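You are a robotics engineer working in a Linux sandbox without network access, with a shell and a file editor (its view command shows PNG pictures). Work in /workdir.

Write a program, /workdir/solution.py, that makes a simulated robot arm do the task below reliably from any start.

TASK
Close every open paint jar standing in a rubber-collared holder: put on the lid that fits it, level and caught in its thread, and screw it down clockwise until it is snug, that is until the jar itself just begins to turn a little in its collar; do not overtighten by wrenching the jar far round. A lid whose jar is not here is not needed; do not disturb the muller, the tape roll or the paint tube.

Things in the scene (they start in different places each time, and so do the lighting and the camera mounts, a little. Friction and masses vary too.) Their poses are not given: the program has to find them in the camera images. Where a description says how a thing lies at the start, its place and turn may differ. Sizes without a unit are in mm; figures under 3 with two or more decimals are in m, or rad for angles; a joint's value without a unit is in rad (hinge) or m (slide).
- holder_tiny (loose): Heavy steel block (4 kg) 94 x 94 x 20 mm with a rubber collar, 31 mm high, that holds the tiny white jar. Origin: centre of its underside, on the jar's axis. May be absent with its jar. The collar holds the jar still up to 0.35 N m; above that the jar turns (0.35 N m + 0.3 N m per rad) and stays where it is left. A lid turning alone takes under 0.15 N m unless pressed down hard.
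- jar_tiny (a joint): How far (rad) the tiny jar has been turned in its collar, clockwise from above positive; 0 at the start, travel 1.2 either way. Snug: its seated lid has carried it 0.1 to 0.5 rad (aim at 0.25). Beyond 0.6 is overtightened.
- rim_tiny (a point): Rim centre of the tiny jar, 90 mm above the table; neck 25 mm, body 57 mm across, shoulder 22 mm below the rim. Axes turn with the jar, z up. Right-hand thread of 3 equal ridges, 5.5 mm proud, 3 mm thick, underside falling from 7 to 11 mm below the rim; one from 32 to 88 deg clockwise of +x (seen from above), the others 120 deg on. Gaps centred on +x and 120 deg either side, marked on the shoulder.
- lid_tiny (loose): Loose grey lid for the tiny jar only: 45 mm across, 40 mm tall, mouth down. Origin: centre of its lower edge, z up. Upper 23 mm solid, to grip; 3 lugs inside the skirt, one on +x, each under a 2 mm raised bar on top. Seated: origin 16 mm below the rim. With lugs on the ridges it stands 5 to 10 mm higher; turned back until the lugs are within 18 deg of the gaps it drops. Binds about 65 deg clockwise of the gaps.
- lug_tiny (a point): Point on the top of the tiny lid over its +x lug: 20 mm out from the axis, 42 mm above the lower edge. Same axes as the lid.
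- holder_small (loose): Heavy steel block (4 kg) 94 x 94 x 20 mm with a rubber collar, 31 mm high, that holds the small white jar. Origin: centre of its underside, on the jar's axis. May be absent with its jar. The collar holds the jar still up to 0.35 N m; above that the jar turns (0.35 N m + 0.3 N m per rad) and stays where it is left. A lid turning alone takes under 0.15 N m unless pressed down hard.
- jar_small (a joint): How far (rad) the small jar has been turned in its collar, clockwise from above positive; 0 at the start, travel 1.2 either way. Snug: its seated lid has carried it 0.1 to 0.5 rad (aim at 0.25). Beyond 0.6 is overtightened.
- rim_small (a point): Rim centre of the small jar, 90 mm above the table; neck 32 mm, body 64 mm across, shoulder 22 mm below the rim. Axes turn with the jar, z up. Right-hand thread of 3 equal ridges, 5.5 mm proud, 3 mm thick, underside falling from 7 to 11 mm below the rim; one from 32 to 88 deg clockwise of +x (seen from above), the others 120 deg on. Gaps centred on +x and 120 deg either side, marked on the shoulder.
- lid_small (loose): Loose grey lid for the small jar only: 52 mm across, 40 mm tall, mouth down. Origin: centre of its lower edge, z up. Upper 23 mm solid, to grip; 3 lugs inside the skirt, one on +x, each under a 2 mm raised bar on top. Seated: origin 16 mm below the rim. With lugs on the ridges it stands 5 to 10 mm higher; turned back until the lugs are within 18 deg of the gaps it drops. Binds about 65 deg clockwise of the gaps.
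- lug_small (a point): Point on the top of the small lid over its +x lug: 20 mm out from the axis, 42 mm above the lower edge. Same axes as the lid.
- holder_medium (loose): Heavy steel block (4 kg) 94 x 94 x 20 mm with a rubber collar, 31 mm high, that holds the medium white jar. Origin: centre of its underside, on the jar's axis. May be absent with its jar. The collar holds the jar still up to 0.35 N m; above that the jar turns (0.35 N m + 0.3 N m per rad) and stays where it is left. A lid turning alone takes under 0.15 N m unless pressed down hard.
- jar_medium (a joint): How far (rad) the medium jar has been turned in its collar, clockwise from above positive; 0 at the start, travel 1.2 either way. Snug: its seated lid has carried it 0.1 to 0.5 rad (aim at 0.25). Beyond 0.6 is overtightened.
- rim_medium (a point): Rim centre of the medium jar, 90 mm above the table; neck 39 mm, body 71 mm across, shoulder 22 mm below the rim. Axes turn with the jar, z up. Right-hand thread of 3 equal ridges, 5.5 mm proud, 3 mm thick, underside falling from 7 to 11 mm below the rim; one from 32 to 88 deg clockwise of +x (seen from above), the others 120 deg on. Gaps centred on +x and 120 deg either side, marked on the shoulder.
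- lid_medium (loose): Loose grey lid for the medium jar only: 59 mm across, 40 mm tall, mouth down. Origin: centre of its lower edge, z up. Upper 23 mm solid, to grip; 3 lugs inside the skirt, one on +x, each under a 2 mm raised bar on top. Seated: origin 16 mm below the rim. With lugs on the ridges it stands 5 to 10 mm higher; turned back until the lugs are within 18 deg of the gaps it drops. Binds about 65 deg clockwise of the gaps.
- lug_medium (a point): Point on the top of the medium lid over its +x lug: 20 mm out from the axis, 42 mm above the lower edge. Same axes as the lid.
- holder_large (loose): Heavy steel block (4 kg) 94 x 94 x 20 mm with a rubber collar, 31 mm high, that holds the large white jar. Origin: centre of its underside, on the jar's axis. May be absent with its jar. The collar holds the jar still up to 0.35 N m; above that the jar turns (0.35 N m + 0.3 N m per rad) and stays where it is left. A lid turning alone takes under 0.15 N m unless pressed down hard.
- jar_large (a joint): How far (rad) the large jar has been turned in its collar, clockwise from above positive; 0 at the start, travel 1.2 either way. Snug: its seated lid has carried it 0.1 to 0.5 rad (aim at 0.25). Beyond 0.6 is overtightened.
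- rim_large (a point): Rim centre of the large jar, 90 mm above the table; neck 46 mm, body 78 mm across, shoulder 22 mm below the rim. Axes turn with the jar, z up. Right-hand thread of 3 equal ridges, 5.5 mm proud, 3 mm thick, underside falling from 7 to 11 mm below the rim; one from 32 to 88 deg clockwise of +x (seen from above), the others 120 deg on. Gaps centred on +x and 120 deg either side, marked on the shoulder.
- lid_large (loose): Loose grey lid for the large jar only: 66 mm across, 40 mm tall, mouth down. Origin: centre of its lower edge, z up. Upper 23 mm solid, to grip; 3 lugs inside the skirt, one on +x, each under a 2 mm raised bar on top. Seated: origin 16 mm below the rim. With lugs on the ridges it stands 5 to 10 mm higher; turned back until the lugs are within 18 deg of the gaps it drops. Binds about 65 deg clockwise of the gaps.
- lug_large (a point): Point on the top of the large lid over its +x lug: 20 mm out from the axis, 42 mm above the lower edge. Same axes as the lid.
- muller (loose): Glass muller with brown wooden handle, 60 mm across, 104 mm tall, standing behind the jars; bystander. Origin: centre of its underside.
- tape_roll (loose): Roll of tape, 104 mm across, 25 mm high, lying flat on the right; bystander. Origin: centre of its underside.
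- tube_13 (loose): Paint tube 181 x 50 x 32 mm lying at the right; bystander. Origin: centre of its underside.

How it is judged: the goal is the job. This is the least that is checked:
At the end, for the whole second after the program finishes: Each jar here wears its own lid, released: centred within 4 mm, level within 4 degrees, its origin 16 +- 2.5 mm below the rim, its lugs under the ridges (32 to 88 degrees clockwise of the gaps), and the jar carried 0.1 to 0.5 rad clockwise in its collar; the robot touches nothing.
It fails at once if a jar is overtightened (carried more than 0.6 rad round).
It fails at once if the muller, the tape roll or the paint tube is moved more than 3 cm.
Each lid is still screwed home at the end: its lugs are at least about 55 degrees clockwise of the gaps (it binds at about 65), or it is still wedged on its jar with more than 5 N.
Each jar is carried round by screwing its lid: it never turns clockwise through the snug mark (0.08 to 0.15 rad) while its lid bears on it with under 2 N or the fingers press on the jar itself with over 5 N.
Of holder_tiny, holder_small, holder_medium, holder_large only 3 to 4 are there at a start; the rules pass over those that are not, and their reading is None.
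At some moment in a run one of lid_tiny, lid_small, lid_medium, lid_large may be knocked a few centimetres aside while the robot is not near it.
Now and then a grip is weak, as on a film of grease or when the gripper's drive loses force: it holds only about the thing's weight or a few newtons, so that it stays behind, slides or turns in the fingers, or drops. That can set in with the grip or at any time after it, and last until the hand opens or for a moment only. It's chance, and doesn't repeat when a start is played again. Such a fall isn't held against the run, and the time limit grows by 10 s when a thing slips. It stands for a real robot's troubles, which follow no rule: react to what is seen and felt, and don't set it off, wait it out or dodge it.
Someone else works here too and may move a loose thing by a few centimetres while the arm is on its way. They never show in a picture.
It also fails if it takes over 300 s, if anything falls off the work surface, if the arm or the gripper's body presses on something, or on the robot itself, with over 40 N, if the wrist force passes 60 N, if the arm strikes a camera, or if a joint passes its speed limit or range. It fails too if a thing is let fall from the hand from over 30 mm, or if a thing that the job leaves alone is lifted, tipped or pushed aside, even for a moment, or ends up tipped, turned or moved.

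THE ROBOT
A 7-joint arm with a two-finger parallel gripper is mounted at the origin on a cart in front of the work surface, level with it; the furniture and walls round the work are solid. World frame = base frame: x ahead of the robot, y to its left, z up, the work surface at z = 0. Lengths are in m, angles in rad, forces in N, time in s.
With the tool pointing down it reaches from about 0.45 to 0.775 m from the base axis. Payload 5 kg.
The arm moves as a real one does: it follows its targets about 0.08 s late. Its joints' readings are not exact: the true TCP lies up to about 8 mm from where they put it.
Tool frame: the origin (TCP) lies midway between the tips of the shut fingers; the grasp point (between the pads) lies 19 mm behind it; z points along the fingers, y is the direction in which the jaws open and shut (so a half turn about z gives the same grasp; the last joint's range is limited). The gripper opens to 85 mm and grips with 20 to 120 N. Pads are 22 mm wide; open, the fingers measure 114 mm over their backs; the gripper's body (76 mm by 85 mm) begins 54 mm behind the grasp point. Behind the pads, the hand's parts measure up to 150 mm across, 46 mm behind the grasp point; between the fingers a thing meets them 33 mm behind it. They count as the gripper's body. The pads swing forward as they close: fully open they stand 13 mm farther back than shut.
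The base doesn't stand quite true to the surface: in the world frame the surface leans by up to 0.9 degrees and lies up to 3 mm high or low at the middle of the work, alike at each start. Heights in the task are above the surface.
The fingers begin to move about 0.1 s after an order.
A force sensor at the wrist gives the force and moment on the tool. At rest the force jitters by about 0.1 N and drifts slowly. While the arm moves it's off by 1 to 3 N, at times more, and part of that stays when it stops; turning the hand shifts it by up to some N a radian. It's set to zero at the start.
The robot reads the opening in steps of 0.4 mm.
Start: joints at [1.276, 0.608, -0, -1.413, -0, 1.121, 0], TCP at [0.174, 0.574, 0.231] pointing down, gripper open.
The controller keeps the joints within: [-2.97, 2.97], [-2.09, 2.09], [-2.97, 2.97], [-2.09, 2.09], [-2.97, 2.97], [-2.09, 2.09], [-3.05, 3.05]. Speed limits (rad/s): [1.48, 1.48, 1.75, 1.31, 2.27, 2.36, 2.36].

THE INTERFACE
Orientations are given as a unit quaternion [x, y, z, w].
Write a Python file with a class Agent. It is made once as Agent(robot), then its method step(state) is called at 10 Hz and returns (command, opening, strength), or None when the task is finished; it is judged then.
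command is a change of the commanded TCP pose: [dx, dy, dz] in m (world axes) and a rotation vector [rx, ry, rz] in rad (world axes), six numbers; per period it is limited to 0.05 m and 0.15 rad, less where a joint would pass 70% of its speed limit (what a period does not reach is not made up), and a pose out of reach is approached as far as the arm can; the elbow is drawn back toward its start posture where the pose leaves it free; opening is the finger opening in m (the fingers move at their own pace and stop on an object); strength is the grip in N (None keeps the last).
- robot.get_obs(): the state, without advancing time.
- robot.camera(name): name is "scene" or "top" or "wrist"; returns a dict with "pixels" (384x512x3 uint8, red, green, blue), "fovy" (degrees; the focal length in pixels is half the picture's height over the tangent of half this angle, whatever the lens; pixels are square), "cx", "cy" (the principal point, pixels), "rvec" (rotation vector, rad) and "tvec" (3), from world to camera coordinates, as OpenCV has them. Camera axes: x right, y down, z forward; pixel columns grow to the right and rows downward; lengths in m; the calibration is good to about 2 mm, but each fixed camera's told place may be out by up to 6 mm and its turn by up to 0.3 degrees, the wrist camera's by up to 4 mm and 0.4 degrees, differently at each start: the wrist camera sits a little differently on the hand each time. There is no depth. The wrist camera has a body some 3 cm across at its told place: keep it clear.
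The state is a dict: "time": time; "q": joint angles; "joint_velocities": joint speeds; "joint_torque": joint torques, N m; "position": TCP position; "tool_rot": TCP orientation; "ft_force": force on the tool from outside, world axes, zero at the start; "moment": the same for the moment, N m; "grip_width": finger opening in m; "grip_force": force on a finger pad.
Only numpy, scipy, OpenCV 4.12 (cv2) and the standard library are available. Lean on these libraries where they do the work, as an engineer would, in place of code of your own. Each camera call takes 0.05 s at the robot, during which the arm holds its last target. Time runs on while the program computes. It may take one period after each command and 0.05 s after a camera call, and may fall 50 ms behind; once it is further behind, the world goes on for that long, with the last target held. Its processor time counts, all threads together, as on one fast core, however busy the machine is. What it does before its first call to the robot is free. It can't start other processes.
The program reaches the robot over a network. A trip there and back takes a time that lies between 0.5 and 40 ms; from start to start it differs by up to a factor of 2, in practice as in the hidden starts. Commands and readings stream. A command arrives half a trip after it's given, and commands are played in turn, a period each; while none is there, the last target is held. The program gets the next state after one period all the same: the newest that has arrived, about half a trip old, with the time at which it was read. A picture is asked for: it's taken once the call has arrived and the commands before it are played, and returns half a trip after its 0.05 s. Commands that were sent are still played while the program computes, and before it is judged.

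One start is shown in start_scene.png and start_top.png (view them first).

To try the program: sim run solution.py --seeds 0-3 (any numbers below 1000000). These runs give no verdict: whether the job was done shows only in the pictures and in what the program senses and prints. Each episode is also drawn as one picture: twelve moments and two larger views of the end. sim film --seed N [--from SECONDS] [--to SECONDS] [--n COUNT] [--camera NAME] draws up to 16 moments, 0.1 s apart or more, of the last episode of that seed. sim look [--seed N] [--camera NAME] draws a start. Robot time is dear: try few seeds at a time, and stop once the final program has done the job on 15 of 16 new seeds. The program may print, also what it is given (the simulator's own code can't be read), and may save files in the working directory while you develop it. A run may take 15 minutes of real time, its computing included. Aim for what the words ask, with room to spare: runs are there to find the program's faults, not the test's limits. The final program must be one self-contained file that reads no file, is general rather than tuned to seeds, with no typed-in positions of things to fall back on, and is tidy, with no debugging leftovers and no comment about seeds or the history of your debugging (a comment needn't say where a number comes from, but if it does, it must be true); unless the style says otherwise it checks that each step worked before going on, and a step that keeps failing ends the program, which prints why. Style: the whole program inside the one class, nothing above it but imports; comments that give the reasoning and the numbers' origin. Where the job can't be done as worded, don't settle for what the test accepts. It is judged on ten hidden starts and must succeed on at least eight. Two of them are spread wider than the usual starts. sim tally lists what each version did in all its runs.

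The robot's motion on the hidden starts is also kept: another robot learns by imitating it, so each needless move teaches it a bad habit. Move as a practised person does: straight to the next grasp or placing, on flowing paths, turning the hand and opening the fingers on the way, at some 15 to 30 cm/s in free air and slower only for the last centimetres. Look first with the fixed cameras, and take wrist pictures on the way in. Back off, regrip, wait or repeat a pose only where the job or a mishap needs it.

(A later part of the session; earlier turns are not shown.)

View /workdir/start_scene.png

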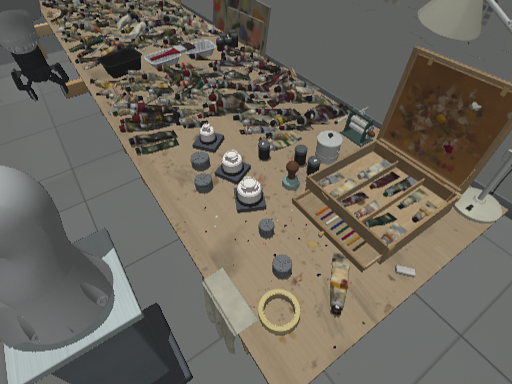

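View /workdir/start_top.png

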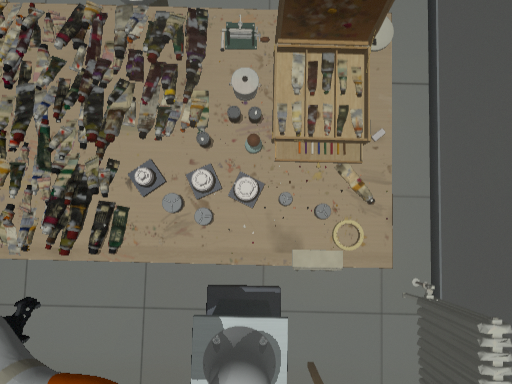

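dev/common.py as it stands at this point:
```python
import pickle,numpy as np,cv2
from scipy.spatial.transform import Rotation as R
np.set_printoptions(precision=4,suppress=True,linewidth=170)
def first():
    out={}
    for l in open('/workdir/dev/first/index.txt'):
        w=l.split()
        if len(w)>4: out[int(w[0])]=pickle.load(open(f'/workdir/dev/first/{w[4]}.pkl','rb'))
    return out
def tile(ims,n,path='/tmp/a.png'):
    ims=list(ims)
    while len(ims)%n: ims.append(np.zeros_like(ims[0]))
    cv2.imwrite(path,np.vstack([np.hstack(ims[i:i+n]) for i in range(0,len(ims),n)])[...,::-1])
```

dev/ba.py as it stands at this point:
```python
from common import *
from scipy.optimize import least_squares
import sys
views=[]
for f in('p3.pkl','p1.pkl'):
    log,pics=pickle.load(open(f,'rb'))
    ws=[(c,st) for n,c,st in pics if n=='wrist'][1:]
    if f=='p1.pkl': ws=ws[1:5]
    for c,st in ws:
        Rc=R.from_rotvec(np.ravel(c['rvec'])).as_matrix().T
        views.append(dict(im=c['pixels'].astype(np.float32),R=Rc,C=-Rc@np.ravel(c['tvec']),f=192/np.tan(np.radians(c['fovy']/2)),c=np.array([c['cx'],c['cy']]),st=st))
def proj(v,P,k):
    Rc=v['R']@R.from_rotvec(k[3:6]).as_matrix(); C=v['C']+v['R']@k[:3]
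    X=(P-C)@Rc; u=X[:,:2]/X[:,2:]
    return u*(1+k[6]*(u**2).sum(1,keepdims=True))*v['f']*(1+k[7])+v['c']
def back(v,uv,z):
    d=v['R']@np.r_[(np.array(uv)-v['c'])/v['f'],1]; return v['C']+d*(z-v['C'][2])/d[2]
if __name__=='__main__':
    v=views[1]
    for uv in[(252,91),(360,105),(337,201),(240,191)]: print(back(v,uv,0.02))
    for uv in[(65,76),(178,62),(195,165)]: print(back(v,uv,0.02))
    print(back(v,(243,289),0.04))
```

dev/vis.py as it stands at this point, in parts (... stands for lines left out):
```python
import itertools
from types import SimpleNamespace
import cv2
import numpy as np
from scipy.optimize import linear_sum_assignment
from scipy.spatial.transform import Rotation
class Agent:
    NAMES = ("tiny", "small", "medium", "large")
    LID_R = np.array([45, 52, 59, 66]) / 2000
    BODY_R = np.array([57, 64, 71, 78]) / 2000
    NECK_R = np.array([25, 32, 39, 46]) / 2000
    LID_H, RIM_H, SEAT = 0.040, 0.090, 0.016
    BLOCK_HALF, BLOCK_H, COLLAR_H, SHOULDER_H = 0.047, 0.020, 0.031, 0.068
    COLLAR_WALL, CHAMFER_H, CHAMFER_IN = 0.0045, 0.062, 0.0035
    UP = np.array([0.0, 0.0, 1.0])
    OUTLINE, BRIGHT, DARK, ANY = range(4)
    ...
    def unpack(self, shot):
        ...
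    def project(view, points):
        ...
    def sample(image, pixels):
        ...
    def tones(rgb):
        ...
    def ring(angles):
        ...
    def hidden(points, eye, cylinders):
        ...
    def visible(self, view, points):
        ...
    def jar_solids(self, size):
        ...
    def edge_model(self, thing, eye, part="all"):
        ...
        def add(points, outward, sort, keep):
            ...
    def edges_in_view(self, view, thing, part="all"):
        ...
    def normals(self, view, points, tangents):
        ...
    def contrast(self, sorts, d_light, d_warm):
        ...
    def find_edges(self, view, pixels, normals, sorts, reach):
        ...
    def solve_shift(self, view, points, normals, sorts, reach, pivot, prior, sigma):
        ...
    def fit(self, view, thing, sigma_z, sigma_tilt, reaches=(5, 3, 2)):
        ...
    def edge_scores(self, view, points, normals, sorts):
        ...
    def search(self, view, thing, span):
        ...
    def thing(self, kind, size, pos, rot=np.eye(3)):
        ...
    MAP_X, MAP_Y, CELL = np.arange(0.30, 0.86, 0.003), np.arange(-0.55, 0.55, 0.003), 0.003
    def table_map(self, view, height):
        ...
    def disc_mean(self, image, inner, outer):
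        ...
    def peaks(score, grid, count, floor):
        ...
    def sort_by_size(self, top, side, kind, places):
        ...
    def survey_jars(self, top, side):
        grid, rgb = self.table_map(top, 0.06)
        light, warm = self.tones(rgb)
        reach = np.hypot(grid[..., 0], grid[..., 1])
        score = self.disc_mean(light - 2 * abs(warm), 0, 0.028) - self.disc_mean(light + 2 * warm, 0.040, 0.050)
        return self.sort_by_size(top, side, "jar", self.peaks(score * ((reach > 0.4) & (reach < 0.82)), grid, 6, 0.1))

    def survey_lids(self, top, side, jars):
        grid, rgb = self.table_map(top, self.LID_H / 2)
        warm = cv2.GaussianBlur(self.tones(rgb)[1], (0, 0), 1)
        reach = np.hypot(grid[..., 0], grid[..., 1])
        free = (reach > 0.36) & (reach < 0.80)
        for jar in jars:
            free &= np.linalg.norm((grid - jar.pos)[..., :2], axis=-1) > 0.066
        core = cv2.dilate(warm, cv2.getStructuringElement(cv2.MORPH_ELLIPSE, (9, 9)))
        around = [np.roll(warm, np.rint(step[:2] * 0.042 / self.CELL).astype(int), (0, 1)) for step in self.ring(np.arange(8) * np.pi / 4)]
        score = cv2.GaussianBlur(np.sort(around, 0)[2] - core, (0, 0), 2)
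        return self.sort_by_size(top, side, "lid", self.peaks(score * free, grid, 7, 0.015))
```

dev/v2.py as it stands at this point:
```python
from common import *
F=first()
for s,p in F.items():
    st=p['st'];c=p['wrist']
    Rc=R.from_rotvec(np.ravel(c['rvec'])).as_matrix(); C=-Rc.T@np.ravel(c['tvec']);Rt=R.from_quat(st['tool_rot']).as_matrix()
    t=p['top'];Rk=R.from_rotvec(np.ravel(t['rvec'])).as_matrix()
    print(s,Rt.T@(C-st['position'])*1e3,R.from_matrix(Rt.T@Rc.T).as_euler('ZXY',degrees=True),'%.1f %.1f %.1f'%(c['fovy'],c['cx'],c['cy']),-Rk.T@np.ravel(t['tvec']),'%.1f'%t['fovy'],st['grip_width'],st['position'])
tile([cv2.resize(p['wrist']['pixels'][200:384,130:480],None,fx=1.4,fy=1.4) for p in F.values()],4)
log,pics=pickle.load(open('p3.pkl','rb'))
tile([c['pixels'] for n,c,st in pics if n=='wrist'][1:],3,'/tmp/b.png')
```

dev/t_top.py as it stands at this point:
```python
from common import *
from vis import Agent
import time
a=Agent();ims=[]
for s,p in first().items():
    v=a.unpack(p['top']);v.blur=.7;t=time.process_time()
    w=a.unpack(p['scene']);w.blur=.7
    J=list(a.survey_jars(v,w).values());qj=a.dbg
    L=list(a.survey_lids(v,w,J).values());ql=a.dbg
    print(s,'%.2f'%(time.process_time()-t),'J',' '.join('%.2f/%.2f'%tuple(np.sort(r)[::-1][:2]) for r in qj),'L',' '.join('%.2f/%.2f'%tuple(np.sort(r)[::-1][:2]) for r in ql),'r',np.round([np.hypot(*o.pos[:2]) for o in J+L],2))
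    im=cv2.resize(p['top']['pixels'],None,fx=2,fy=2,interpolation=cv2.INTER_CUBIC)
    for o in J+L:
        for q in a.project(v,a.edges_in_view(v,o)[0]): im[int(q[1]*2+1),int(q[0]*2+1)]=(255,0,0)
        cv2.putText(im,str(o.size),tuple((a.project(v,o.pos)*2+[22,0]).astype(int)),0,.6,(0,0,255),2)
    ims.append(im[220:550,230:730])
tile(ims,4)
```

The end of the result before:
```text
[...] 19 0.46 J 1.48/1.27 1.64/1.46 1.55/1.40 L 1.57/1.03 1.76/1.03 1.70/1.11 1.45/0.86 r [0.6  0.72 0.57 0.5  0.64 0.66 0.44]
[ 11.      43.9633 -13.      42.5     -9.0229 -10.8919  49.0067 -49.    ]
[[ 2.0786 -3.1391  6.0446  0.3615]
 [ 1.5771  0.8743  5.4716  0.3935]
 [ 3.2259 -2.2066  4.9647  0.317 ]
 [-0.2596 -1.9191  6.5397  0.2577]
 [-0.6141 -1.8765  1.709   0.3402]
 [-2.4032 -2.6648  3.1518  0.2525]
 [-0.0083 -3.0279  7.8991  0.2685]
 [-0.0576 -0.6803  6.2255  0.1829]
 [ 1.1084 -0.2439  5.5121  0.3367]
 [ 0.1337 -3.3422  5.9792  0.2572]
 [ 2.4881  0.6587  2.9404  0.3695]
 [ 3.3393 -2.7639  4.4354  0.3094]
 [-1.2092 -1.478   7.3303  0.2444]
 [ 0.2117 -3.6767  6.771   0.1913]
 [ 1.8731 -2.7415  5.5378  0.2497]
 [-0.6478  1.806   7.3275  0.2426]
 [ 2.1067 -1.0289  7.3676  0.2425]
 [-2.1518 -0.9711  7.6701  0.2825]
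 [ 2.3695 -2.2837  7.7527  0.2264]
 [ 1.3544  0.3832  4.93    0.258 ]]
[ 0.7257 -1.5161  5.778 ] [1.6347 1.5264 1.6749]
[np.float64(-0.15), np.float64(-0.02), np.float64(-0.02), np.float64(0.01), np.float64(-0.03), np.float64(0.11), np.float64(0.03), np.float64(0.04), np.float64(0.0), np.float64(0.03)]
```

```bash
cd /workdir/dev; python3 - <<'E'
s=open('vis.py').read()
a=s.index("    def survey_lids")
s=s[:a]+'''    def survey_lids(self, top, side, jars):
        grid, rgb = self.table_map(top, self.LID_H)
        warm = self.tones(rgb)[1]
        reach = np.hypot(grid[..., 0], grid[..., 1])
        free = (reach > 0.36) & (reach < 0.80)
        for jar in jars:
            free &= np.linalg.norm((grid - jar.pos)[..., :2], axis=-1) > 0.066
        core = cv2.dilate(cv2.medianBlur(warm, 3), cv2.getStructuringElement(cv2.MORPH_ELLIPSE, (9, 9)))
        warm = cv2.blur(warm, (3, 3))
        around = [np.roll(warm, np.rint(step[:2] * 0.044 / self.CELL).astype(int), (0, 1)) for step in self.ring(np.arange(8) * np.pi / 4)]
        score = cv2.GaussianBlur(np.median(around, 0) - core - np.maximum(core - 0.04, 0), (0, 0), 2)
        self.sc=score*free
        return self.sort_by_size(top, side, "lid", self.peaks(score * free, grid, 8, 0.02))

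    def bar_scores(self, view, lid):
        angles = np.radians(np.arange(360))
        out = self.ring(angles)[:, None]
        along = np.linspace(0.007, self.LID_R[lid.size] - 0.005, 10)[:, None]
        across = np.cross(self.UP, out)
        offsets = np.array([-0.0042, -0.0035, -0.0028, -0.0021, -0.0014, 0.0014, 0.0021, 0.0028, 0.0035, 0.0042])
        centre = lid.pos + lid.rot[:, 2] * (self.LID_H + 0.001)
        points = centre + (out * along)[:, :, None] + across[:, :, None] * offsets[:, None]
        light = self.tones(self.sample(view.rgb, self.project(view, points.reshape(360, -1, 3))))[0].reshape(360, 10, 2, 5)
        clear = self.visible(view, (centre + out * along).reshape(-1, 3)).reshape(360, 10)
        rough = np.log(0.02 + np.minimum(np.ptp(light, axis=3), 0.25)).mean(2)
        rough = (rough - np.median(rough)) * clear
        return rough.reshape(3, 120, 10).mean((0, 2))

    def tick_scores(self, view, jar):
        scores = np.zeros(4)
        eye = (view.eye - jar.pos) @ jar.rot
        for k, side in enumerate(-self.ring(np.arange(4) * np.pi / 2)):
            points = side * self.TICK_R + np.cross(self.UP, side) * np.array([[0], [-0.001], [0.001], [-0.008], [0.008]]) + self.UP * (self.BLOCK_H + 0.0005)
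            world = points @ jar.rot.T + jar.pos
            if self.visible(view, world).all() and not self.hidden(points, eye, self.jar_solids(jar.size)).any():
                light = self.tones(self.sample(view.rgb, self.project(view, world)[None]))[0][0]
                scores[k] = light[:3].mean() - light[3:].max()
        return scores
    TICK_R=0.0445
'''
open('vis.py','w').write(s)
E
OMP_NUM_THREADS=1 python3 t_top.py | sed 's/J.*L/L/'
cat > t_w.py <<'E'
from common import *
from vis import Agent
import time
a=Agent();F=first()[2]
v=a.unpack(F['top']);v.blur=.7;w=a.unpack(F['scene']);w.blur=.7
J=a.survey_jars(v,w);L=a.survey_lids(v,w,J.values())
print('top',[a.tick_scores(v,j) for j in J.values()],'\nside',[a.tick_scores(w,a.fit(w,a.search(w,j,.012),.001,.001,(2,1.5))) for j in J.values()])
log,pics=pickle.load(open('p3.pkl','rb'));ims=[]
for c,st in [(c,st) for n,c,st in pics if n=='wrist'][1:10]:
    v=a.unpack(c);v.blur=2;Rt=R.from_quat(st['tool_rot']).as_matrix();tp=st['position'];v.eye=v.eye+Rt@[.0032,-.0022,.001]
    for sg in(1,-1):
        v.screens+=[(*(tp+Rt[:,1]*sg*.048)[:2],.018,tp[2]+.008,tp[2]+.06),(*(tp+Rt[:,1]*sg*.05)[:2],.028,tp[2]+.045,tp[2]+.12)]
    v.screens+=[(*tp[:2],.045,tp[2]+.07,tp[2]+.12)]
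    print('view',tp)
    for o in [J[1],J[2],J[3],L[2],L[3],L[0]]:
        t=time.process_time()
        o2=a.thing(o.kind,o.size,o.pos+[.02,-.02,0]);o2=a.search(v,o2,.05);o2=a.search(v,o2,.008);o2=a.fit(v,o2,.004,.006)
        if o2.seen<30 or o2.quality==0: continue
        if o.kind=='jar':
            ex=a.tick_scores(v,o2),np.degrees(np.arctan2(o2.rot[1,0],o2.rot[0,0])).round(1)
            P=np.stack(np.meshgrid(np.arange(-.055,-.03,.0002),np.arange(-.012,.012,.0002),[.0205]),-1)[:,:,0]@o2.rot.T+o2.pos
            if o2.quality>.5: ims.append(a.sample(v.rgb,a.project(v,P)).astype(np.uint8))
        else:
            b=a.bar_scores(v,o2);k=b.argmax();ex=(k,b.max().round(2),np.roll(b,-k)[15:105].max().round(2))
        print('  ',o.kind,o.size,o2.pos*1e3,np.degrees(o2.rot[:2,2]),'%.2f'%o2.quality,o2.seen,ex,'%.3f'%(time.process_time()-t))
tile([cv2.resize(i,None,fx=2,fy=2) for i in ims],6,'/tmp/b.png')
E
OMP_NUM_THREADS=1 python3 t_w.py
```

View /tmp/b.png

```text
0 0.46 L 1.55/0.86 1.67/1.19 1.59/1.04 1.52/0.96 r [0.57 0.66 0.69 0.58 0.44 0.47 0.45 0.53]
1 0.36 L 1.73/1.07 1.48/1.05 1.60/0.95 1.63/0.88 r [0.59 0.51 0.71 0.47 0.6  0.58 0.44]
2 0.41 L 1.65/1.09 1.80/1.08 1.57/1.26 r [0.58 0.63 0.6  0.72 0.45 0.46 0.44]
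3 0.34 L 1.64/1.12 1.48/1.27 1.55/1.14 1.71/1.01 r [0.56 0.71 0.68 0.45 0.54 0.48 0.59]
4 0.44 L 1.82/1.18 1.78/1.01 1.77/1.16 1.55/0.90 r [0.51 0.58 0.63 0.71 0.43 0.49 0.53 0.45]
5 0.34 L 1.64/1.10 1.70/1.03 1.74/1.23 r [0.57 0.53 0.59 0.44 0.61 0.47]
6 0.39 L 1.71/1.11 1.73/1.07 1.75/1.16 1.68/1.03 r [0.55 0.68 0.7  0.66 0.44 0.52 0.52 0.46]
7 0.38 L 1.80/1.00 1.80/1.19 1.72/1.15 r [0.62 0.65 0.54 0.66 0.56 0.52]
8 0.43 L 1.71/1.19 1.65/1.04 1.73/1.10 r [0.6  0.61 0.56 0.69 0.51 0.44 0.59]
9 0.35 L 1.56/1.12 1.62/1.22 1.66/0.91 1.64/0.88 r [0.57 0.53 0.64 0.46 0.43 0.48 0.55]
10 0.38 L 1.55/1.08 1.63/1.02 1.79/1.16 r [0.66 0.54 0.69 0.46 0.48 0.52]
11 0.42 L 1.67/1.11 1.62/0.96 1.71/1.21 1.57/0.93 1.38/0.93 r [0.55 0.65 0.68 0.65 0.47 0.49 0.58 0.55]
12 0.44 L 1.75/1.13 1.72/1.10 1.73/1.08 1.64/0.95 r [0.56 0.58 0.58 0.65 0.52 0.44 0.65 0.5 ]
13 0.34 L 1.64/1.09 1.69/1.10 1.59/1.06 r [0.53 0.66 0.62 0.55 0.57 0.43]
14 0.37 L 1.63/1.02 1.70/0.92 1.68/1.08 r [0.6  0.59 0.63 0.53 0.44 0.6 ]
15 0.44 L 1.53/0.88 1.74/1.17 1.68/1.04 1.53/0.97 r [0.64 0.52 0.6  0.7  0.59 0.57 0.59 0.54]
16 0.36 L 1.80/1.16 1.61/0.98 1.76/1.13 1.65/1.13 r [0.56 0.68 0.65 0.56 0.45 0.42 0.47]
17 0.34 L 1.66/1.01 1.71/0.91 1.57/1.19 r [0.65 0.66 0.63 0.52 0.49 0.51]
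18 0.41 L 1.58/1.04 1.70/1.09 1.65/1.10 1.61/0.93 r [0.52 0.65 0.69 0.65 0.46 0.55 0.5  0.49]
19 0.35 L 1.74/1.02 1.55/1.04 1.69/1.11 r [0.6  0.72 0.57 0.64 0.5  0.66]
top [array([ 0.4489,  0.    ,  0.    , -0.2265]), array([ 0.2184, -0.0228,  0.0678, -0.0634]), array([ 0.2401,  0.0004, -0.0063, -0.0905]), array([-0.0182,  0.3043, -0.0213,  0.018 ])] 
side [array([ 0.4288, -0.0195,  0.    ,  0.    ]), array([ 0.1427, -0.0203,  0.    ,  0.    ]), array([ 0.2618, -0.0081,  0.0302,  0.    ]), array([-0.0452,  0.2315, -0.1308,  0.    ])]
view [0.56 0.02 0.2 ]
Traceback (most recent call last):
  File "/workdir/dev/t_w.py", line 15, in <module>
    for o in [J[1],J[2],J[3],L[2],L[3],L[0]]:
                                       ~^^^
KeyError: 0
```

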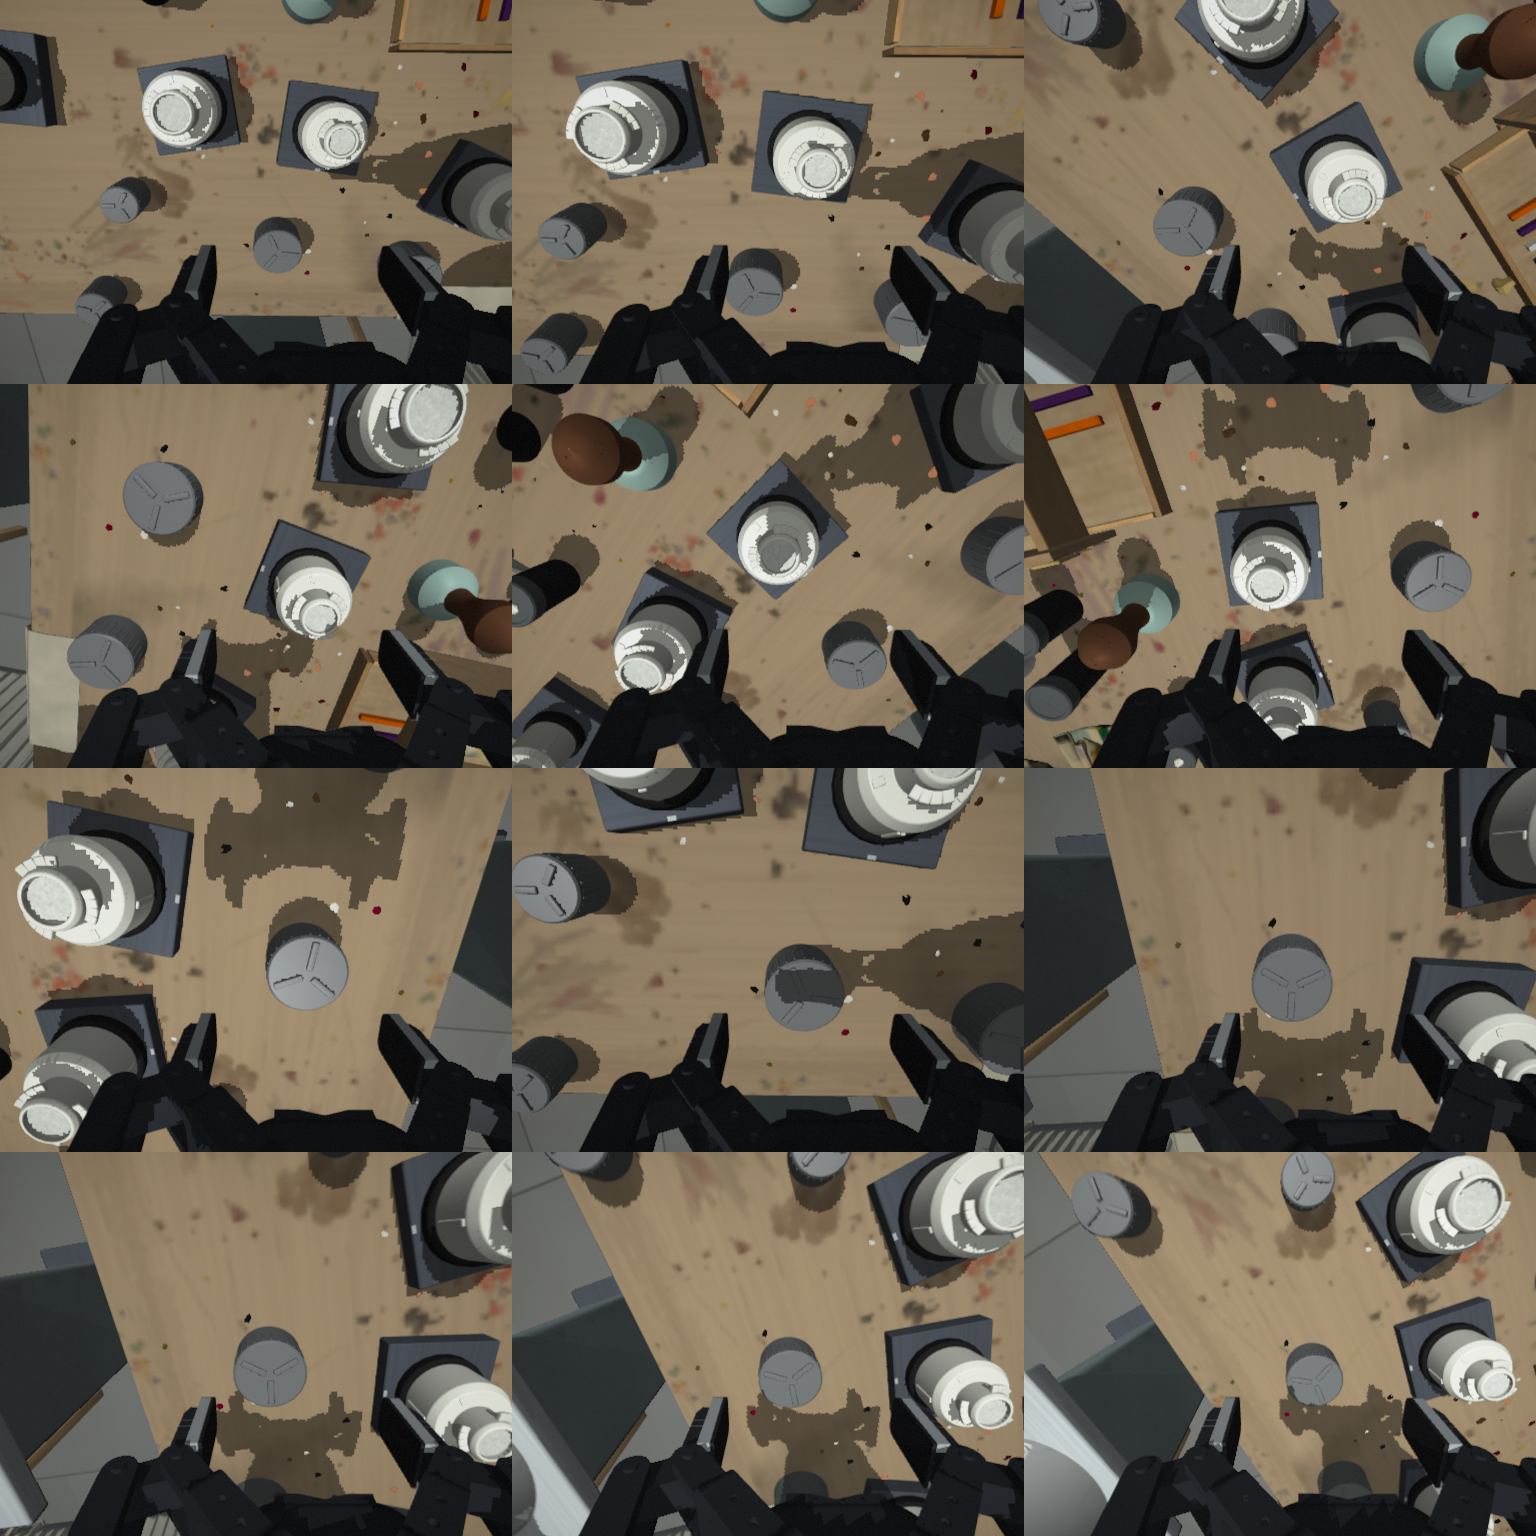

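```bash
cd /workdir/dev; python3 - <<'E'
s=open('vis.py').read()
a=s.index("        core = cv2.dilate(cv2.medianBlur");b=s.index("    def bar_scores")
s=s[:a]+'''        slope = np.array(np.gradient(cv2.GaussianBlur(warm, (0, 0), 0.8)))
        slope /= np.hypot(*slope) + 0.008
        offset = np.mgrid[-14:15, -14:15] * self.CELL
        distance = np.hypot(*offset) + 1e-9
        score = 0
        for radius in self.LID_R:
            band = np.exp(-0.5 * ((distance - radius - 0.001) / 0.002) ** 2)
            score = np.maximum(score, sum(cv2.filter2D(s, -1, o / distance * band / band.sum()) for s, o in zip(slope, offset)))
        self.sc=self.peaks(score * free, score, 8, 0.1)
        return self.sort_by_size(top, side, "lid", self.peaks(score * free, grid, 7, 0.3))

'''+s[b:]
open('vis.py','w').write(s)
s=open('t_top.py').read()
s=s.replace("    im=cv2.res","    print('   ',a.sc.round(2),[(a.tick_scores(v,j)+a.tick_scores(w,a.fit(w,a.search(w,j,.012),.001,.001,(2,1.5)))).round(1).tolist() for j in J])\n    im=cv2.res")
open('t_top.py','w').write(s)
E
OMP_NUM_THREADS=1 python3 t_top.py | sed 's/J.*L/L/';OMP_NUM_THREADS=1 python3 t_w.py
```

View /tmp/b.png

```text
0 0.57 L 1.52/0.96 1.67/1.19 1.59/1.04 1.56/0.86 1.15/0.83 r [0.57 0.66 0.69 0.58 0.53 0.47 0.45 0.44]
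    [0.85 0.85 0.85 0.84 0.77 0.65 0.59 0.57] [[0.3, -0.2, -0.1, 0.0], [-0.0, 0.3, 0.0, -0.0], [-0.1, 0.4, 0.0, 0.0], [-0.0, 0.5, -0.0, 0.1]]
1 0.45 L 1.73/1.07 1.48/1.05 1.60/0.94 1.63/0.88 1.21/0.89 r [0.59 0.51 0.71 0.47 0.6  0.58 0.44]
    [0.87 0.86 0.86 0.84 0.77 0.65 0.6  0.59] [[-0.0, -0.1, 0.1, -0.1], [-0.0, 0.0, 0.4, -0.0], [-0.0, -0.0, 0.0, 0.2]]
2 0.56 L 1.80/1.08 1.65/1.09 1.45/0.76 1.57/1.26 1.15/0.87 r [0.58 0.63 0.6  0.72 0.46 0.45 0.55 0.44]
    [0.85 0.85 0.84 0.83 0.75 0.67 0.59 0.56] [[0.9, -0.0, 0.0, -0.2], [0.4, -0.0, 0.1, -0.1], [0.5, -0.0, 0.0, -0.1], [-0.1, 0.5, -0.2, 0.0]]
3 0.45 L 1.55/1.14 1.48/1.27 1.64/1.12 1.71/1.01 1.15/1.03 r [0.56 0.71 0.68 0.48 0.54 0.45 0.59]
    [0.85 0.85 0.85 0.83 0.72 0.66 0.6  0.57] [[-0.0, -0.1, 0.5, -0.0], [-0.1, 0.6, 0.0, 0.0], [-0.0, 0.1, -0.0, 0.4]]
4 0.50 L 1.55/0.90 1.77/1.16 1.82/1.18 1.78/1.01 1.22/0.90 r [0.51 0.58 0.63 0.71 0.45 0.53 0.43 0.49]
    [0.86 0.86 0.86 0.84 0.76 0.66 0.59 0.55] [[-0.3, -0.3, 0.5, -0.1], [0.1, 0.3, -0.1, 0.0], [-0.1, -0.0, -0.1, 0.3], [0.1, -0.1, -0.1, 0.3]]
5 0.45 L 1.72/0.95 1.73/1.23 1.64/1.10 1.70/1.03 1.08/0.83 r [0.57 0.53 0.59 0.44 0.47 0.44 0.61]
    [0.85 0.84 0.84 0.84 0.73 0.67 0.61 0.57] [[-0.1, -0.0, 0.4, -0.1], [-0.1, -0.1, 0.4, -0.1], [-0.0, 0.4, -0.1, 0.0]]
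6 0.49 L 1.71/1.11 1.75/1.16 1.73/1.07 1.68/1.03 1.07/0.73 r [0.55 0.68 0.7  0.66 0.44 0.52 0.52 0.46]
    [0.87 0.86 0.85 0.85 0.77 0.62 0.58 0.52] [[0.5, -0.0, -0.1, 0.1], [0.5, -0.2, 0.0, 0.0], [-0.1, -0.1, 0.2, -0.0], [0.8, -0.0, -0.0, -0.2]]
7 0.45 L 1.72/1.15 1.80/1.19 1.80/1.00 1.77/0.94 1.21/0.91 r [0.62 0.65 0.54 0.52 0.56 0.66 0.43]
    [0.87 0.85 0.85 0.84 0.77 0.67 0.6  0.59] [[0.5, -0.1, 0.1, -0.0], [0.0, -0.0, -0.0, 0.3], [-0.0, -0.0, -0.0, 0.6]]
8 0.49 L 1.73/1.10 1.51/0.93 1.65/1.04 1.71/1.10 1.32/0.93 r [0.6  0.61 0.56 0.69 0.59 0.52 0.44 0.51]
    [0.86 0.86 0.85 0.85 0.68 0.66 0.64 0.61] [[-0.4, 0.1, 0.0, -0.0], [0.7, -0.0, -0.1, -0.1], [0.5, -0.1, 0.0, 0.0], [0.0, 0.8, 0.2, -0.1]]
9 0.44 L 1.56/1.12 1.64/0.88 1.62/1.22 1.66/0.91 1.16/0.84 r [0.57 0.53 0.64 0.46 0.55 0.43 0.48]
    [0.85 0.85 0.85 0.79 0.76 0.65 0.6  0.58] [[-0.4, 0.5, -0.4, 0.0], [-0.1, -0.0, 0.1, 0.4], [0.1, 0.6, -0.1, 0.0]]
10 0.45 L 1.79/1.16 1.55/1.08 1.57/0.90 1.64/1.00 1.20/0.89 r [0.66 0.54 0.69 0.52 0.46 0.52 0.48]
    [0.84 0.83 0.83 0.81 0.74 0.64 0.61 0.48] [[-0.0, -0.1, 0.2, -0.2], [-0.0, -0.1, 0.1, -0.1], [-0.2, -0.1, 0.0, 0.0]]
11 0.49 L 1.67/1.11 1.57/0.93 1.71/1.21 1.57/0.95 1.39/0.89 r [0.55 0.65 0.68 0.65 0.47 0.55 0.58 0.49]
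    [0.87 0.86 0.86 0.85 0.73 0.67 0.6  0.57] [[-0.1, -0.1, -0.0, 0.3], [0.4, -0.4, 0.0, -0.0], [0.0, -0.0, 0.4, -0.2], [-0.6, 0.0, 0.1, 0.4]]
12 0.49 L 1.71/1.06 1.64/0.95 1.75/1.13 1.73/1.02 1.26/0.92 r [0.56 0.58 0.58 0.65 0.44 0.5  0.52 0.65]
    [0.86 0.85 0.85 0.85 0.75 0.68 0.6  0.58] [[-0.3, 0.4, -0.0, -0.3], [-0.1, -0.0, -0.0, 0.3], [-0.0, -0.1, 0.0, 0.3], [-0.1, 0.7, -0.0, -0.0]]
13 0.44 L 1.59/1.06 1.68/0.95 1.64/1.09 1.69/1.10 1.34/0.95 r [0.53 0.66 0.62 0.43 0.43 0.55 0.57]
    [0.85 0.85 0.84 0.84 0.74 0.64 0.58 0.51] [[0.2, -0.2, -0.3, 0.0], [-0.1, 0.5, 0.0, -0.1], [0.3, 0.0, -0.2, -0.1]]
14 0.44 L 1.63/1.02 1.73/0.98 1.68/1.08 1.70/0.92 1.12/0.93 r [0.6  0.59 0.63 0.53 0.45 0.6  0.44]
    [0.86 0.86 0.85 0.85 0.7  0.67 0.6  0.56] [[-0.3, 0.4, 0.0, 0.0], [-0.1, 0.0, -0.0, 0.8], [0.5, -0.0, -0.2, -0.1]]
15 0.49 L 1.53/0.88 1.53/0.97 1.68/1.04 1.74/1.16 1.25/0.89 r [0.64 0.52 0.6  0.7  0.59 0.54 0.59 0.57]
    [0.84 0.84 0.84 0.82 0.76 0.62 0.59 0.47] [[-0.1, 0.4, 0.0, -0.1], [-0.1, 0.5, -0.0, -0.1], [0.1, -0.1, 0.3, 0.0], [-0.1, -0.0, -0.0, 0.3]]
16 0.44 L 1.76/1.13 1.65/1.13 1.80/1.16 1.64/0.98 1.29/1.05 r [0.56 0.68 0.65 0.42 0.47 0.56 0.45]
    [0.85 0.85 0.85 0.83 0.76 0.67 0.6  0.55] [[-0.4, -0.3, 0.2, -0.2], [-0.0, -0.0, 0.0, 0.2], [0.8, -0.1, -0.0, 0.2]]
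17 0.45 L 1.66/1.01 1.57/1.19 1.63/1.19 1.71/0.92 1.10/0.78 r [0.65 0.66 0.63 0.52 0.51 0.43 0.49]
    [0.85 0.85 0.85 0.78 0.76 0.63 0.6  0.52] [[0.7, -0.2, 0.0, -0.1], [0.0, -0.1, 0.0, 0.0], [0.0, -0.0, 0.0, 0.4]]
18 0.49 L 1.70/1.09 1.65/1.10 1.58/1.04 1.61/0.94 1.21/0.93 r [0.52 0.65 0.69 0.65 0.55 0.5  0.46 0.49]
    [0.85 0.85 0.84 0.8  0.73 0.67 0.6  0.58] [[0.1, -0.2, 0.3, -0.3], [0.0, 0.7, 0.1, 0.1], [-0.1, 0.3, -0.0, 0.0], [0.6, 0.1, -0.1, 0.1]]
19 0.45 L 1.74/1.02 1.45/0.86 1.55/1.04 1.69/1.11 1.24/0.91 r [0.6  0.72 0.57 0.64 0.43 0.5  0.66]
    [0.85 0.83 0.83 0.83 0.75 0.67 0.58 0.49] [[-0.2, 0.4, -0.2, -0.1], [0.1, 0.4, -0.1, 0.0], [0.6, -0.0, -0.0, -0.2]]
top [array([ 0.4489,  0.    ,  0.    , -0.2265]), array([ 0.2184, -0.0228,  0.0678, -0.0634]), array([ 0.2401,  0.0004, -0.0063, -0.0905]), array([-0.0182,  0.3043, -0.0213,  0.018 ])] 
side [array([ 0.4288, -0.0195,  0.    ,  0.    ]), array([ 0.1427, -0.0203,  0.    ,  0.    ]), array([ 0.2618, -0.0081,  0.0302,  0.    ]), array([-0.0452,  0.2315, -0.1308,  0.    ])]
view [0.56 0.02 0.2 ]
   jar 1 [598.0402 -33.7958  -1.1196] [0.0696 0.0179] 0.91 142 (array([ 0.5083,  0.    , -0.0133, -0.0162]), np.float64(-7.6)) 0.037
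   jar 2 [622.1413 114.3386  -1.2448] [0.1194 0.1103] 0.87 138 (array([ 0.4636,  0.0045, -0.0118,  0.    ]), np.float64(8.4)) 0.022
   jar 3 [ 524.5576 -221.7584   -0.0153] [ 0.0866 -0.0679] 0.81 134 (array([ 0.    ,  0.    ,  0.    , -0.1588]), np.float64(-23.4)) 0.021
   lid 2 [455.3522  16.9926  -0.9855] [ 0.0352 -0.0024] 0.66 53 (np.int64(21), np.float32(0.47), np.float32(0.22)) 0.019
   lid 0 [513.8479 200.4408  -4.3604] [0.0786 0.011 ] 0.91 86 (np.int64(83), np.float32(0.99), np.float32(0.87)) 0.022
view [ 0.57 -0.02  0.14]
   jar 1 [598.6598 -33.6653  -0.6454] [-0.0208 -0.0717] 0.89 129 (array([ 0.    ,  0.    , -0.0189, -0.0243]), np.float64(-7.5)) 0.033
   jar 2 [622.7603 114.4908  -0.967 ] [0.0878 0.1088] 0.88 144 (array([0.5653, 0.0058, 0.0027, 0.    ]), np.float64(8.4)) 0.025
   jar 3 [ 525.2875 -221.3476    0.7956] [ 0.0157 -0.0175] 0.80 94 (array([ 0.    ,  0.    ,  0.    , -0.0939]), np.float64(-22.8)) 0.021
   lid 0 [513.8185 201.7681  -4.293 ] [0.038  0.0588] 0.83 87 (np.int64(81), np.float32(0.93), np.float32(0.9)) 0.024
view [ 0.57 -0.02  0.14]
   jar 1 [599.2659 -34.1325  -0.0822] [ 0.1283 -0.0137] 0.90 134 (array([ 0.6005,  0.    ,  0.0058, -0.0134]), np.float64(-7.6)) 0.033
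   jar 2 [623.5589 113.943   -0.2292] [0.0798 0.0801] 0.77 81 (array([ 0.6367, -0.0196,  0.    ,  0.    ]), np.float64(8.4)) 0.017
   lid 2 [456.3231  16.6385   0.2428] [0.0603 0.0263] 0.58 63 (np.int64(21), np.float32(1.12), np.float32(0.54)) 0.018
   lid 0 [516.6036 199.2334  -0.1178] [0.0131 0.1511] 0.80 53 (np.int64(87), np.float32(0.59), np.float32(0.28)) 0.019
view [ 0.57 -0.02  0.14]
   jar 1 [600.1821 -33.9627  -0.5739] [ 0.1355 -0.0749] 0.89 126 (array([ 0.6334,  0.    ,  0.    , -0.0131]), np.float64(-7.6)) 0.030
   jar 2 [624.3773 114.3634   0.7356] [0.1778 0.1256] 0.83 112 (array([ 0.6087, -0.008 ,  0.    ,  0.    ]), np.float64(8.1)) 0.024
   lid 2 [456.3993  16.6301  -0.8708] [0.0374 0.0575] 0.65 79 (np.int64(20), np.float32(1.42), np.float32(0.71)) 0.022
   lid 3 [ 417.6268 -157.4657   -2.2309] [-0.0325  0.01  ] 0.70 61 (np.int64(73), np.float32(1.16), np.float32(0.52)) 0.015
view [ 0.57 -0.02  0.14]
   jar 1 [598.3802 -33.2561  -0.8651] [0.0421 0.2183] 0.85 129 (array([ 0.    ,  0.0128, -0.0171,  0.    ]), np.float64(-7.7)) 0.025
   jar 2 [622.4218 115.4831  -1.6002] [0.0671 0.0022] 0.85 98 (array([ 0.    ,  0.0155, -0.0287,  0.    ]), np.float64(8.5)) 0.023
   jar 3 [ 524.6576 -221.0288   -0.2883] [ 0.0142 -0.07  ] 0.80 93 (array([ 0.    ,  0.    ,  0.    , -0.0715]), np.float64(-23.1)) 0.019
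   lid 3 [ 416.9496 -153.8835   -1.4923] [ 0.0616 -0.0358] 0.53 54 (np.int64(77), np.float32(0.5), np.float32(0.32)) 0.018
view [ 0.57 -0.02  0.14]
   jar 1 [598.5908 -32.4148  -1.0806] [0.17   0.0259] 0.88 132 (array([ 0.6134, -0.0033, -0.0157,  0.    ]), np.float64(-7.7)) 0.033
   lid 2 [454.4297  19.0529  -1.3055] [0.066  0.0228] 0.86 82 (np.int64(25), np.float32(1.35), np.float32(0.62)) 0.022
view [0.47 0.02 0.09]
   jar 1 [598.1866 -34.4304  -1.1451] [0.2121 0.1666] 0.80 140 (array([ 0.6042, -0.0118,  0.    ,  0.    ]), np.float64(-7.8)) 0.035
   jar 2 [622.7978 114.42    -1.6587] [0.053  0.0269] 0.69 97 (array([0.    , 0.0098, 0.    , 0.    ]), np.float64(7.7)) 0.025
   lid 2 [453.9952  17.0919  -2.4558] [-0.0306  0.0884] 0.81 77 (np.int64(25), np.float32(1.52), np.float32(0.65)) 0.020
view [0.47 0.02 0.09]
   jar 1 [597.9188 -35.5709  -0.0041] [ 0.3451 -0.0741] 0.88 84 (array([0.658, 0.   , 0.   , 0.   ]), np.float64(-7.6)) 0.025
   jar 2 [644.1984  93.0385   0.0531] [0.0115 0.0001] 0.20 36 (array([0.0077, 0.    , 0.    , 0.    ]), np.float64(0.4)) 0.011
   lid 2 [456.4981  15.4023   1.9485] [0.0503 0.0108] 0.60 63 (np.int64(22), np.float32(1.01), np.float32(0.39)) 0.026
   lid 0 [532.4096 191.1432  -3.8874] [-0.0061  0.2152] 0.73 74 (np.int64(91), np.float32(1.16), np.float32(0.42)) 0.025
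view [0.47 0.02 0.09]
   jar 1 [600.4597 -36.7759  -0.612 ] [ 0.0008 -0.0036] 0.81 78 (array([ 0.   ,  0.   ,  0.   , -0.012]), np.float64(-7.5)) 0.022
   jar 2 [623.7375 112.3976   0.8496] [ 0.0586 -0.0175] 0.83 90 (array([0.6913, 0.    , 0.    , 0.    ]), np.float64(8.1)) 0.018
   lid 2 [456.2848  15.3268   2.2866] [-0.0099  0.1159] 0.65 73 (np.int64(23), np.float32(1.39), np.float32(0.56)) 0.019
```

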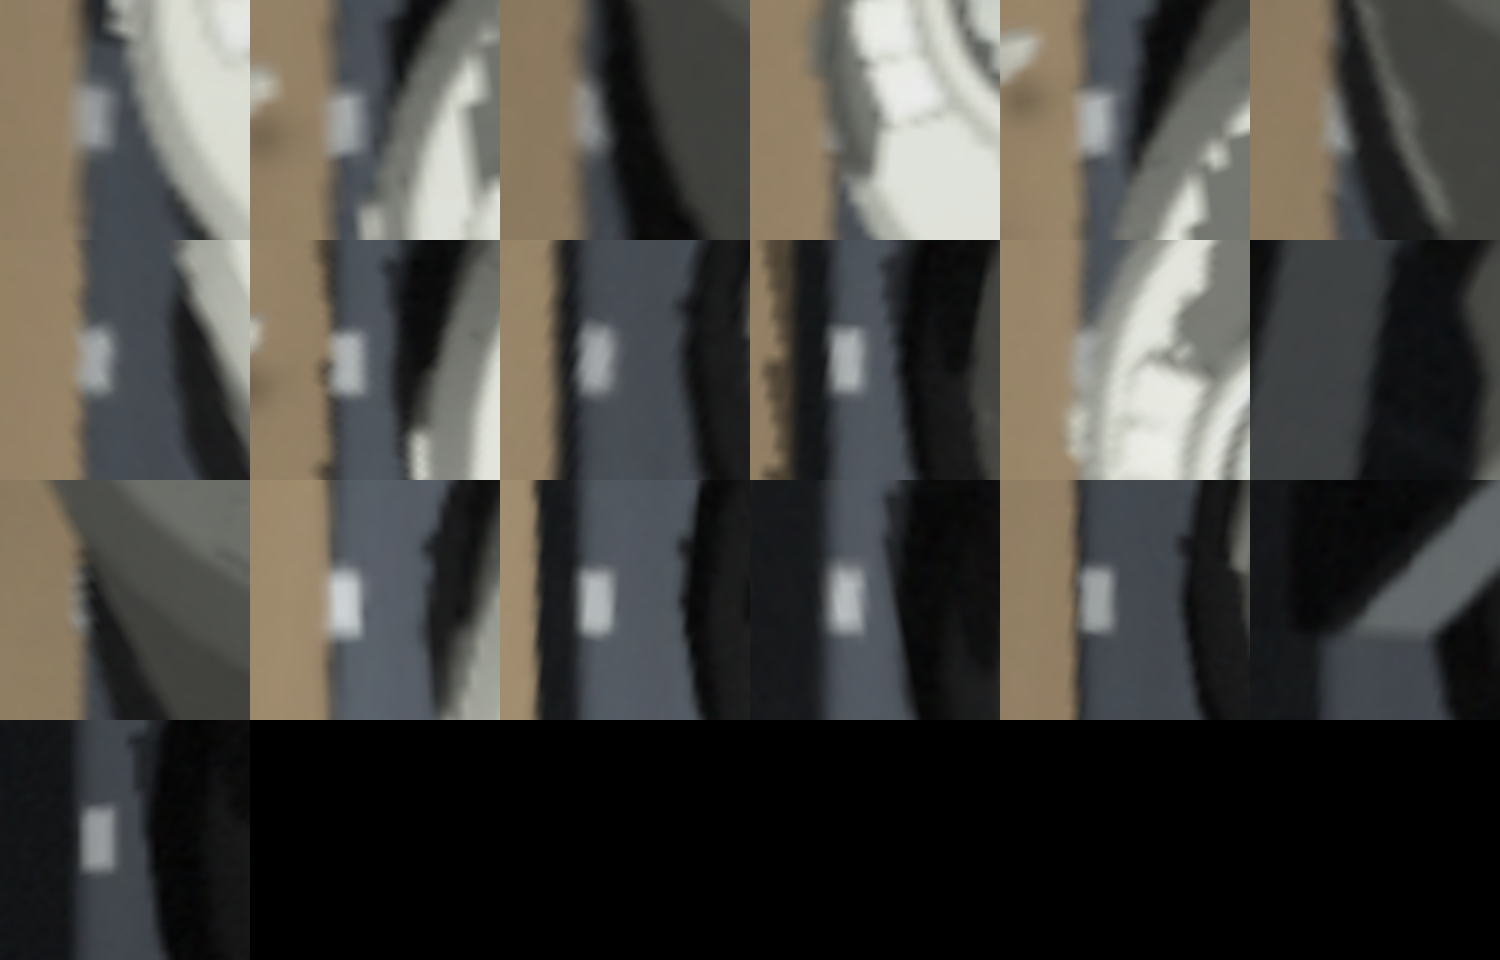

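```bash
cd /workdir/dev; cat > t_l.py <<'E'
from common import *
from vis import Agent
from scipy.optimize import least_squares
import ba
x=np.load('x.npy')
a=Agent();ims=[];M=[]
for vi,bv in enumerate(ba.views[:12]):
    st=bv['st']
    import types
    v=types.SimpleNamespace(rgb=bv['im'],rot=bv['R']@R.from_rotvec(x[3:6]).as_matrix(),eye=bv['C']+bv['R']@x[:3],focal=bv['f']*(1+x[7]),centre=bv['c'],screens=[],slopes=None,blur=2)
    if vi in(1,4):continue
    o=a.fit(v,a.thing('lid',2,[.4555,.015,.002]),.001,.001)
    P=np.stack(np.meshgrid(np.arange(-.04,.04,.0002),np.arange(-.04,.04,.0002),[.04]),-1)[:,:,0]+o.pos
    im=np.clip(a.sample(v.rgb,a.project(v,P))*1.5,0,255).astype(np.uint8)
    cv2.circle(im,(200,200),147,(255,0,0),1)
    ims.append(im)
    p,n,s=a.edges_in_view(v,o);off,ok=a.find_edges(v,a.project(v,p),n,s,3)
    z=np.round((p[:,2]-o.pos[2])*1e3)
    print(vi,o.pos*1e3,'%.2f'%o.quality,[(k,round(float(np.median(off[z==k])),2),round(float(np.std(off[z==k])),2)) for k in(0,39,40) if (z==k).any()])
tile(ims,5)
E
python3 t_l.py
```

View /tmp/a.png

```text
0 [454.3612  15.4844   1.8895] 0.71 [(0, -0.18, 0.33), (39, -0.05, 0.35), (40, 1.23, 0.5)]
2 [454.0169  14.7477   1.8854] 0.67 [(0, -0.08, 0.25), (39, -0.01, 0.45), (40, 1.86, 0.74)]
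3 [454.9339  14.7349   1.7621] 0.61 [(0, -0.12, 0.35), (39, -0.1, 0.58), (40, 1.58, 0.47)]
5 [455.1507  15.3809   1.3704] 0.82 [(0, -0.34, 0.28), (39, -0.1, 0.27), (40, -0.09, 0.69)]
6 [455.1898  15.5597   0.9119] 0.69 [(0, -0.09, 0.3), (39, -0.43, 0.61), (40, -0.65, 0.37)]
7 [455.2761  15.0048   1.9395] 0.66 [(0, -0.15, 0.32), (39, 0.04, 0.39), (40, 2.01, 0.41)]
8 [455.9303  14.592    2.2434] 0.69 [(0, -0.06, 0.19), (39, 0.07, 0.38), (40, 1.92, 0.45)]
9 [455.7149  14.7554   2.3387] 0.66 [(0, -0.01, 0.13), (39, 0.11, 0.47), (40, 1.88, 0.57)]
10 [455.4904  14.7774   2.1496] 0.62 [(0, -0.07, 0.17), (39, 0.13, 0.61), (40, 1.61, 0.49)]
11 [455.9102  15.8515   2.1536] 0.57 [(0, -0.85, 0.44), (39, 0.33, 0.61), (40, 0.7, 0.35)]
```

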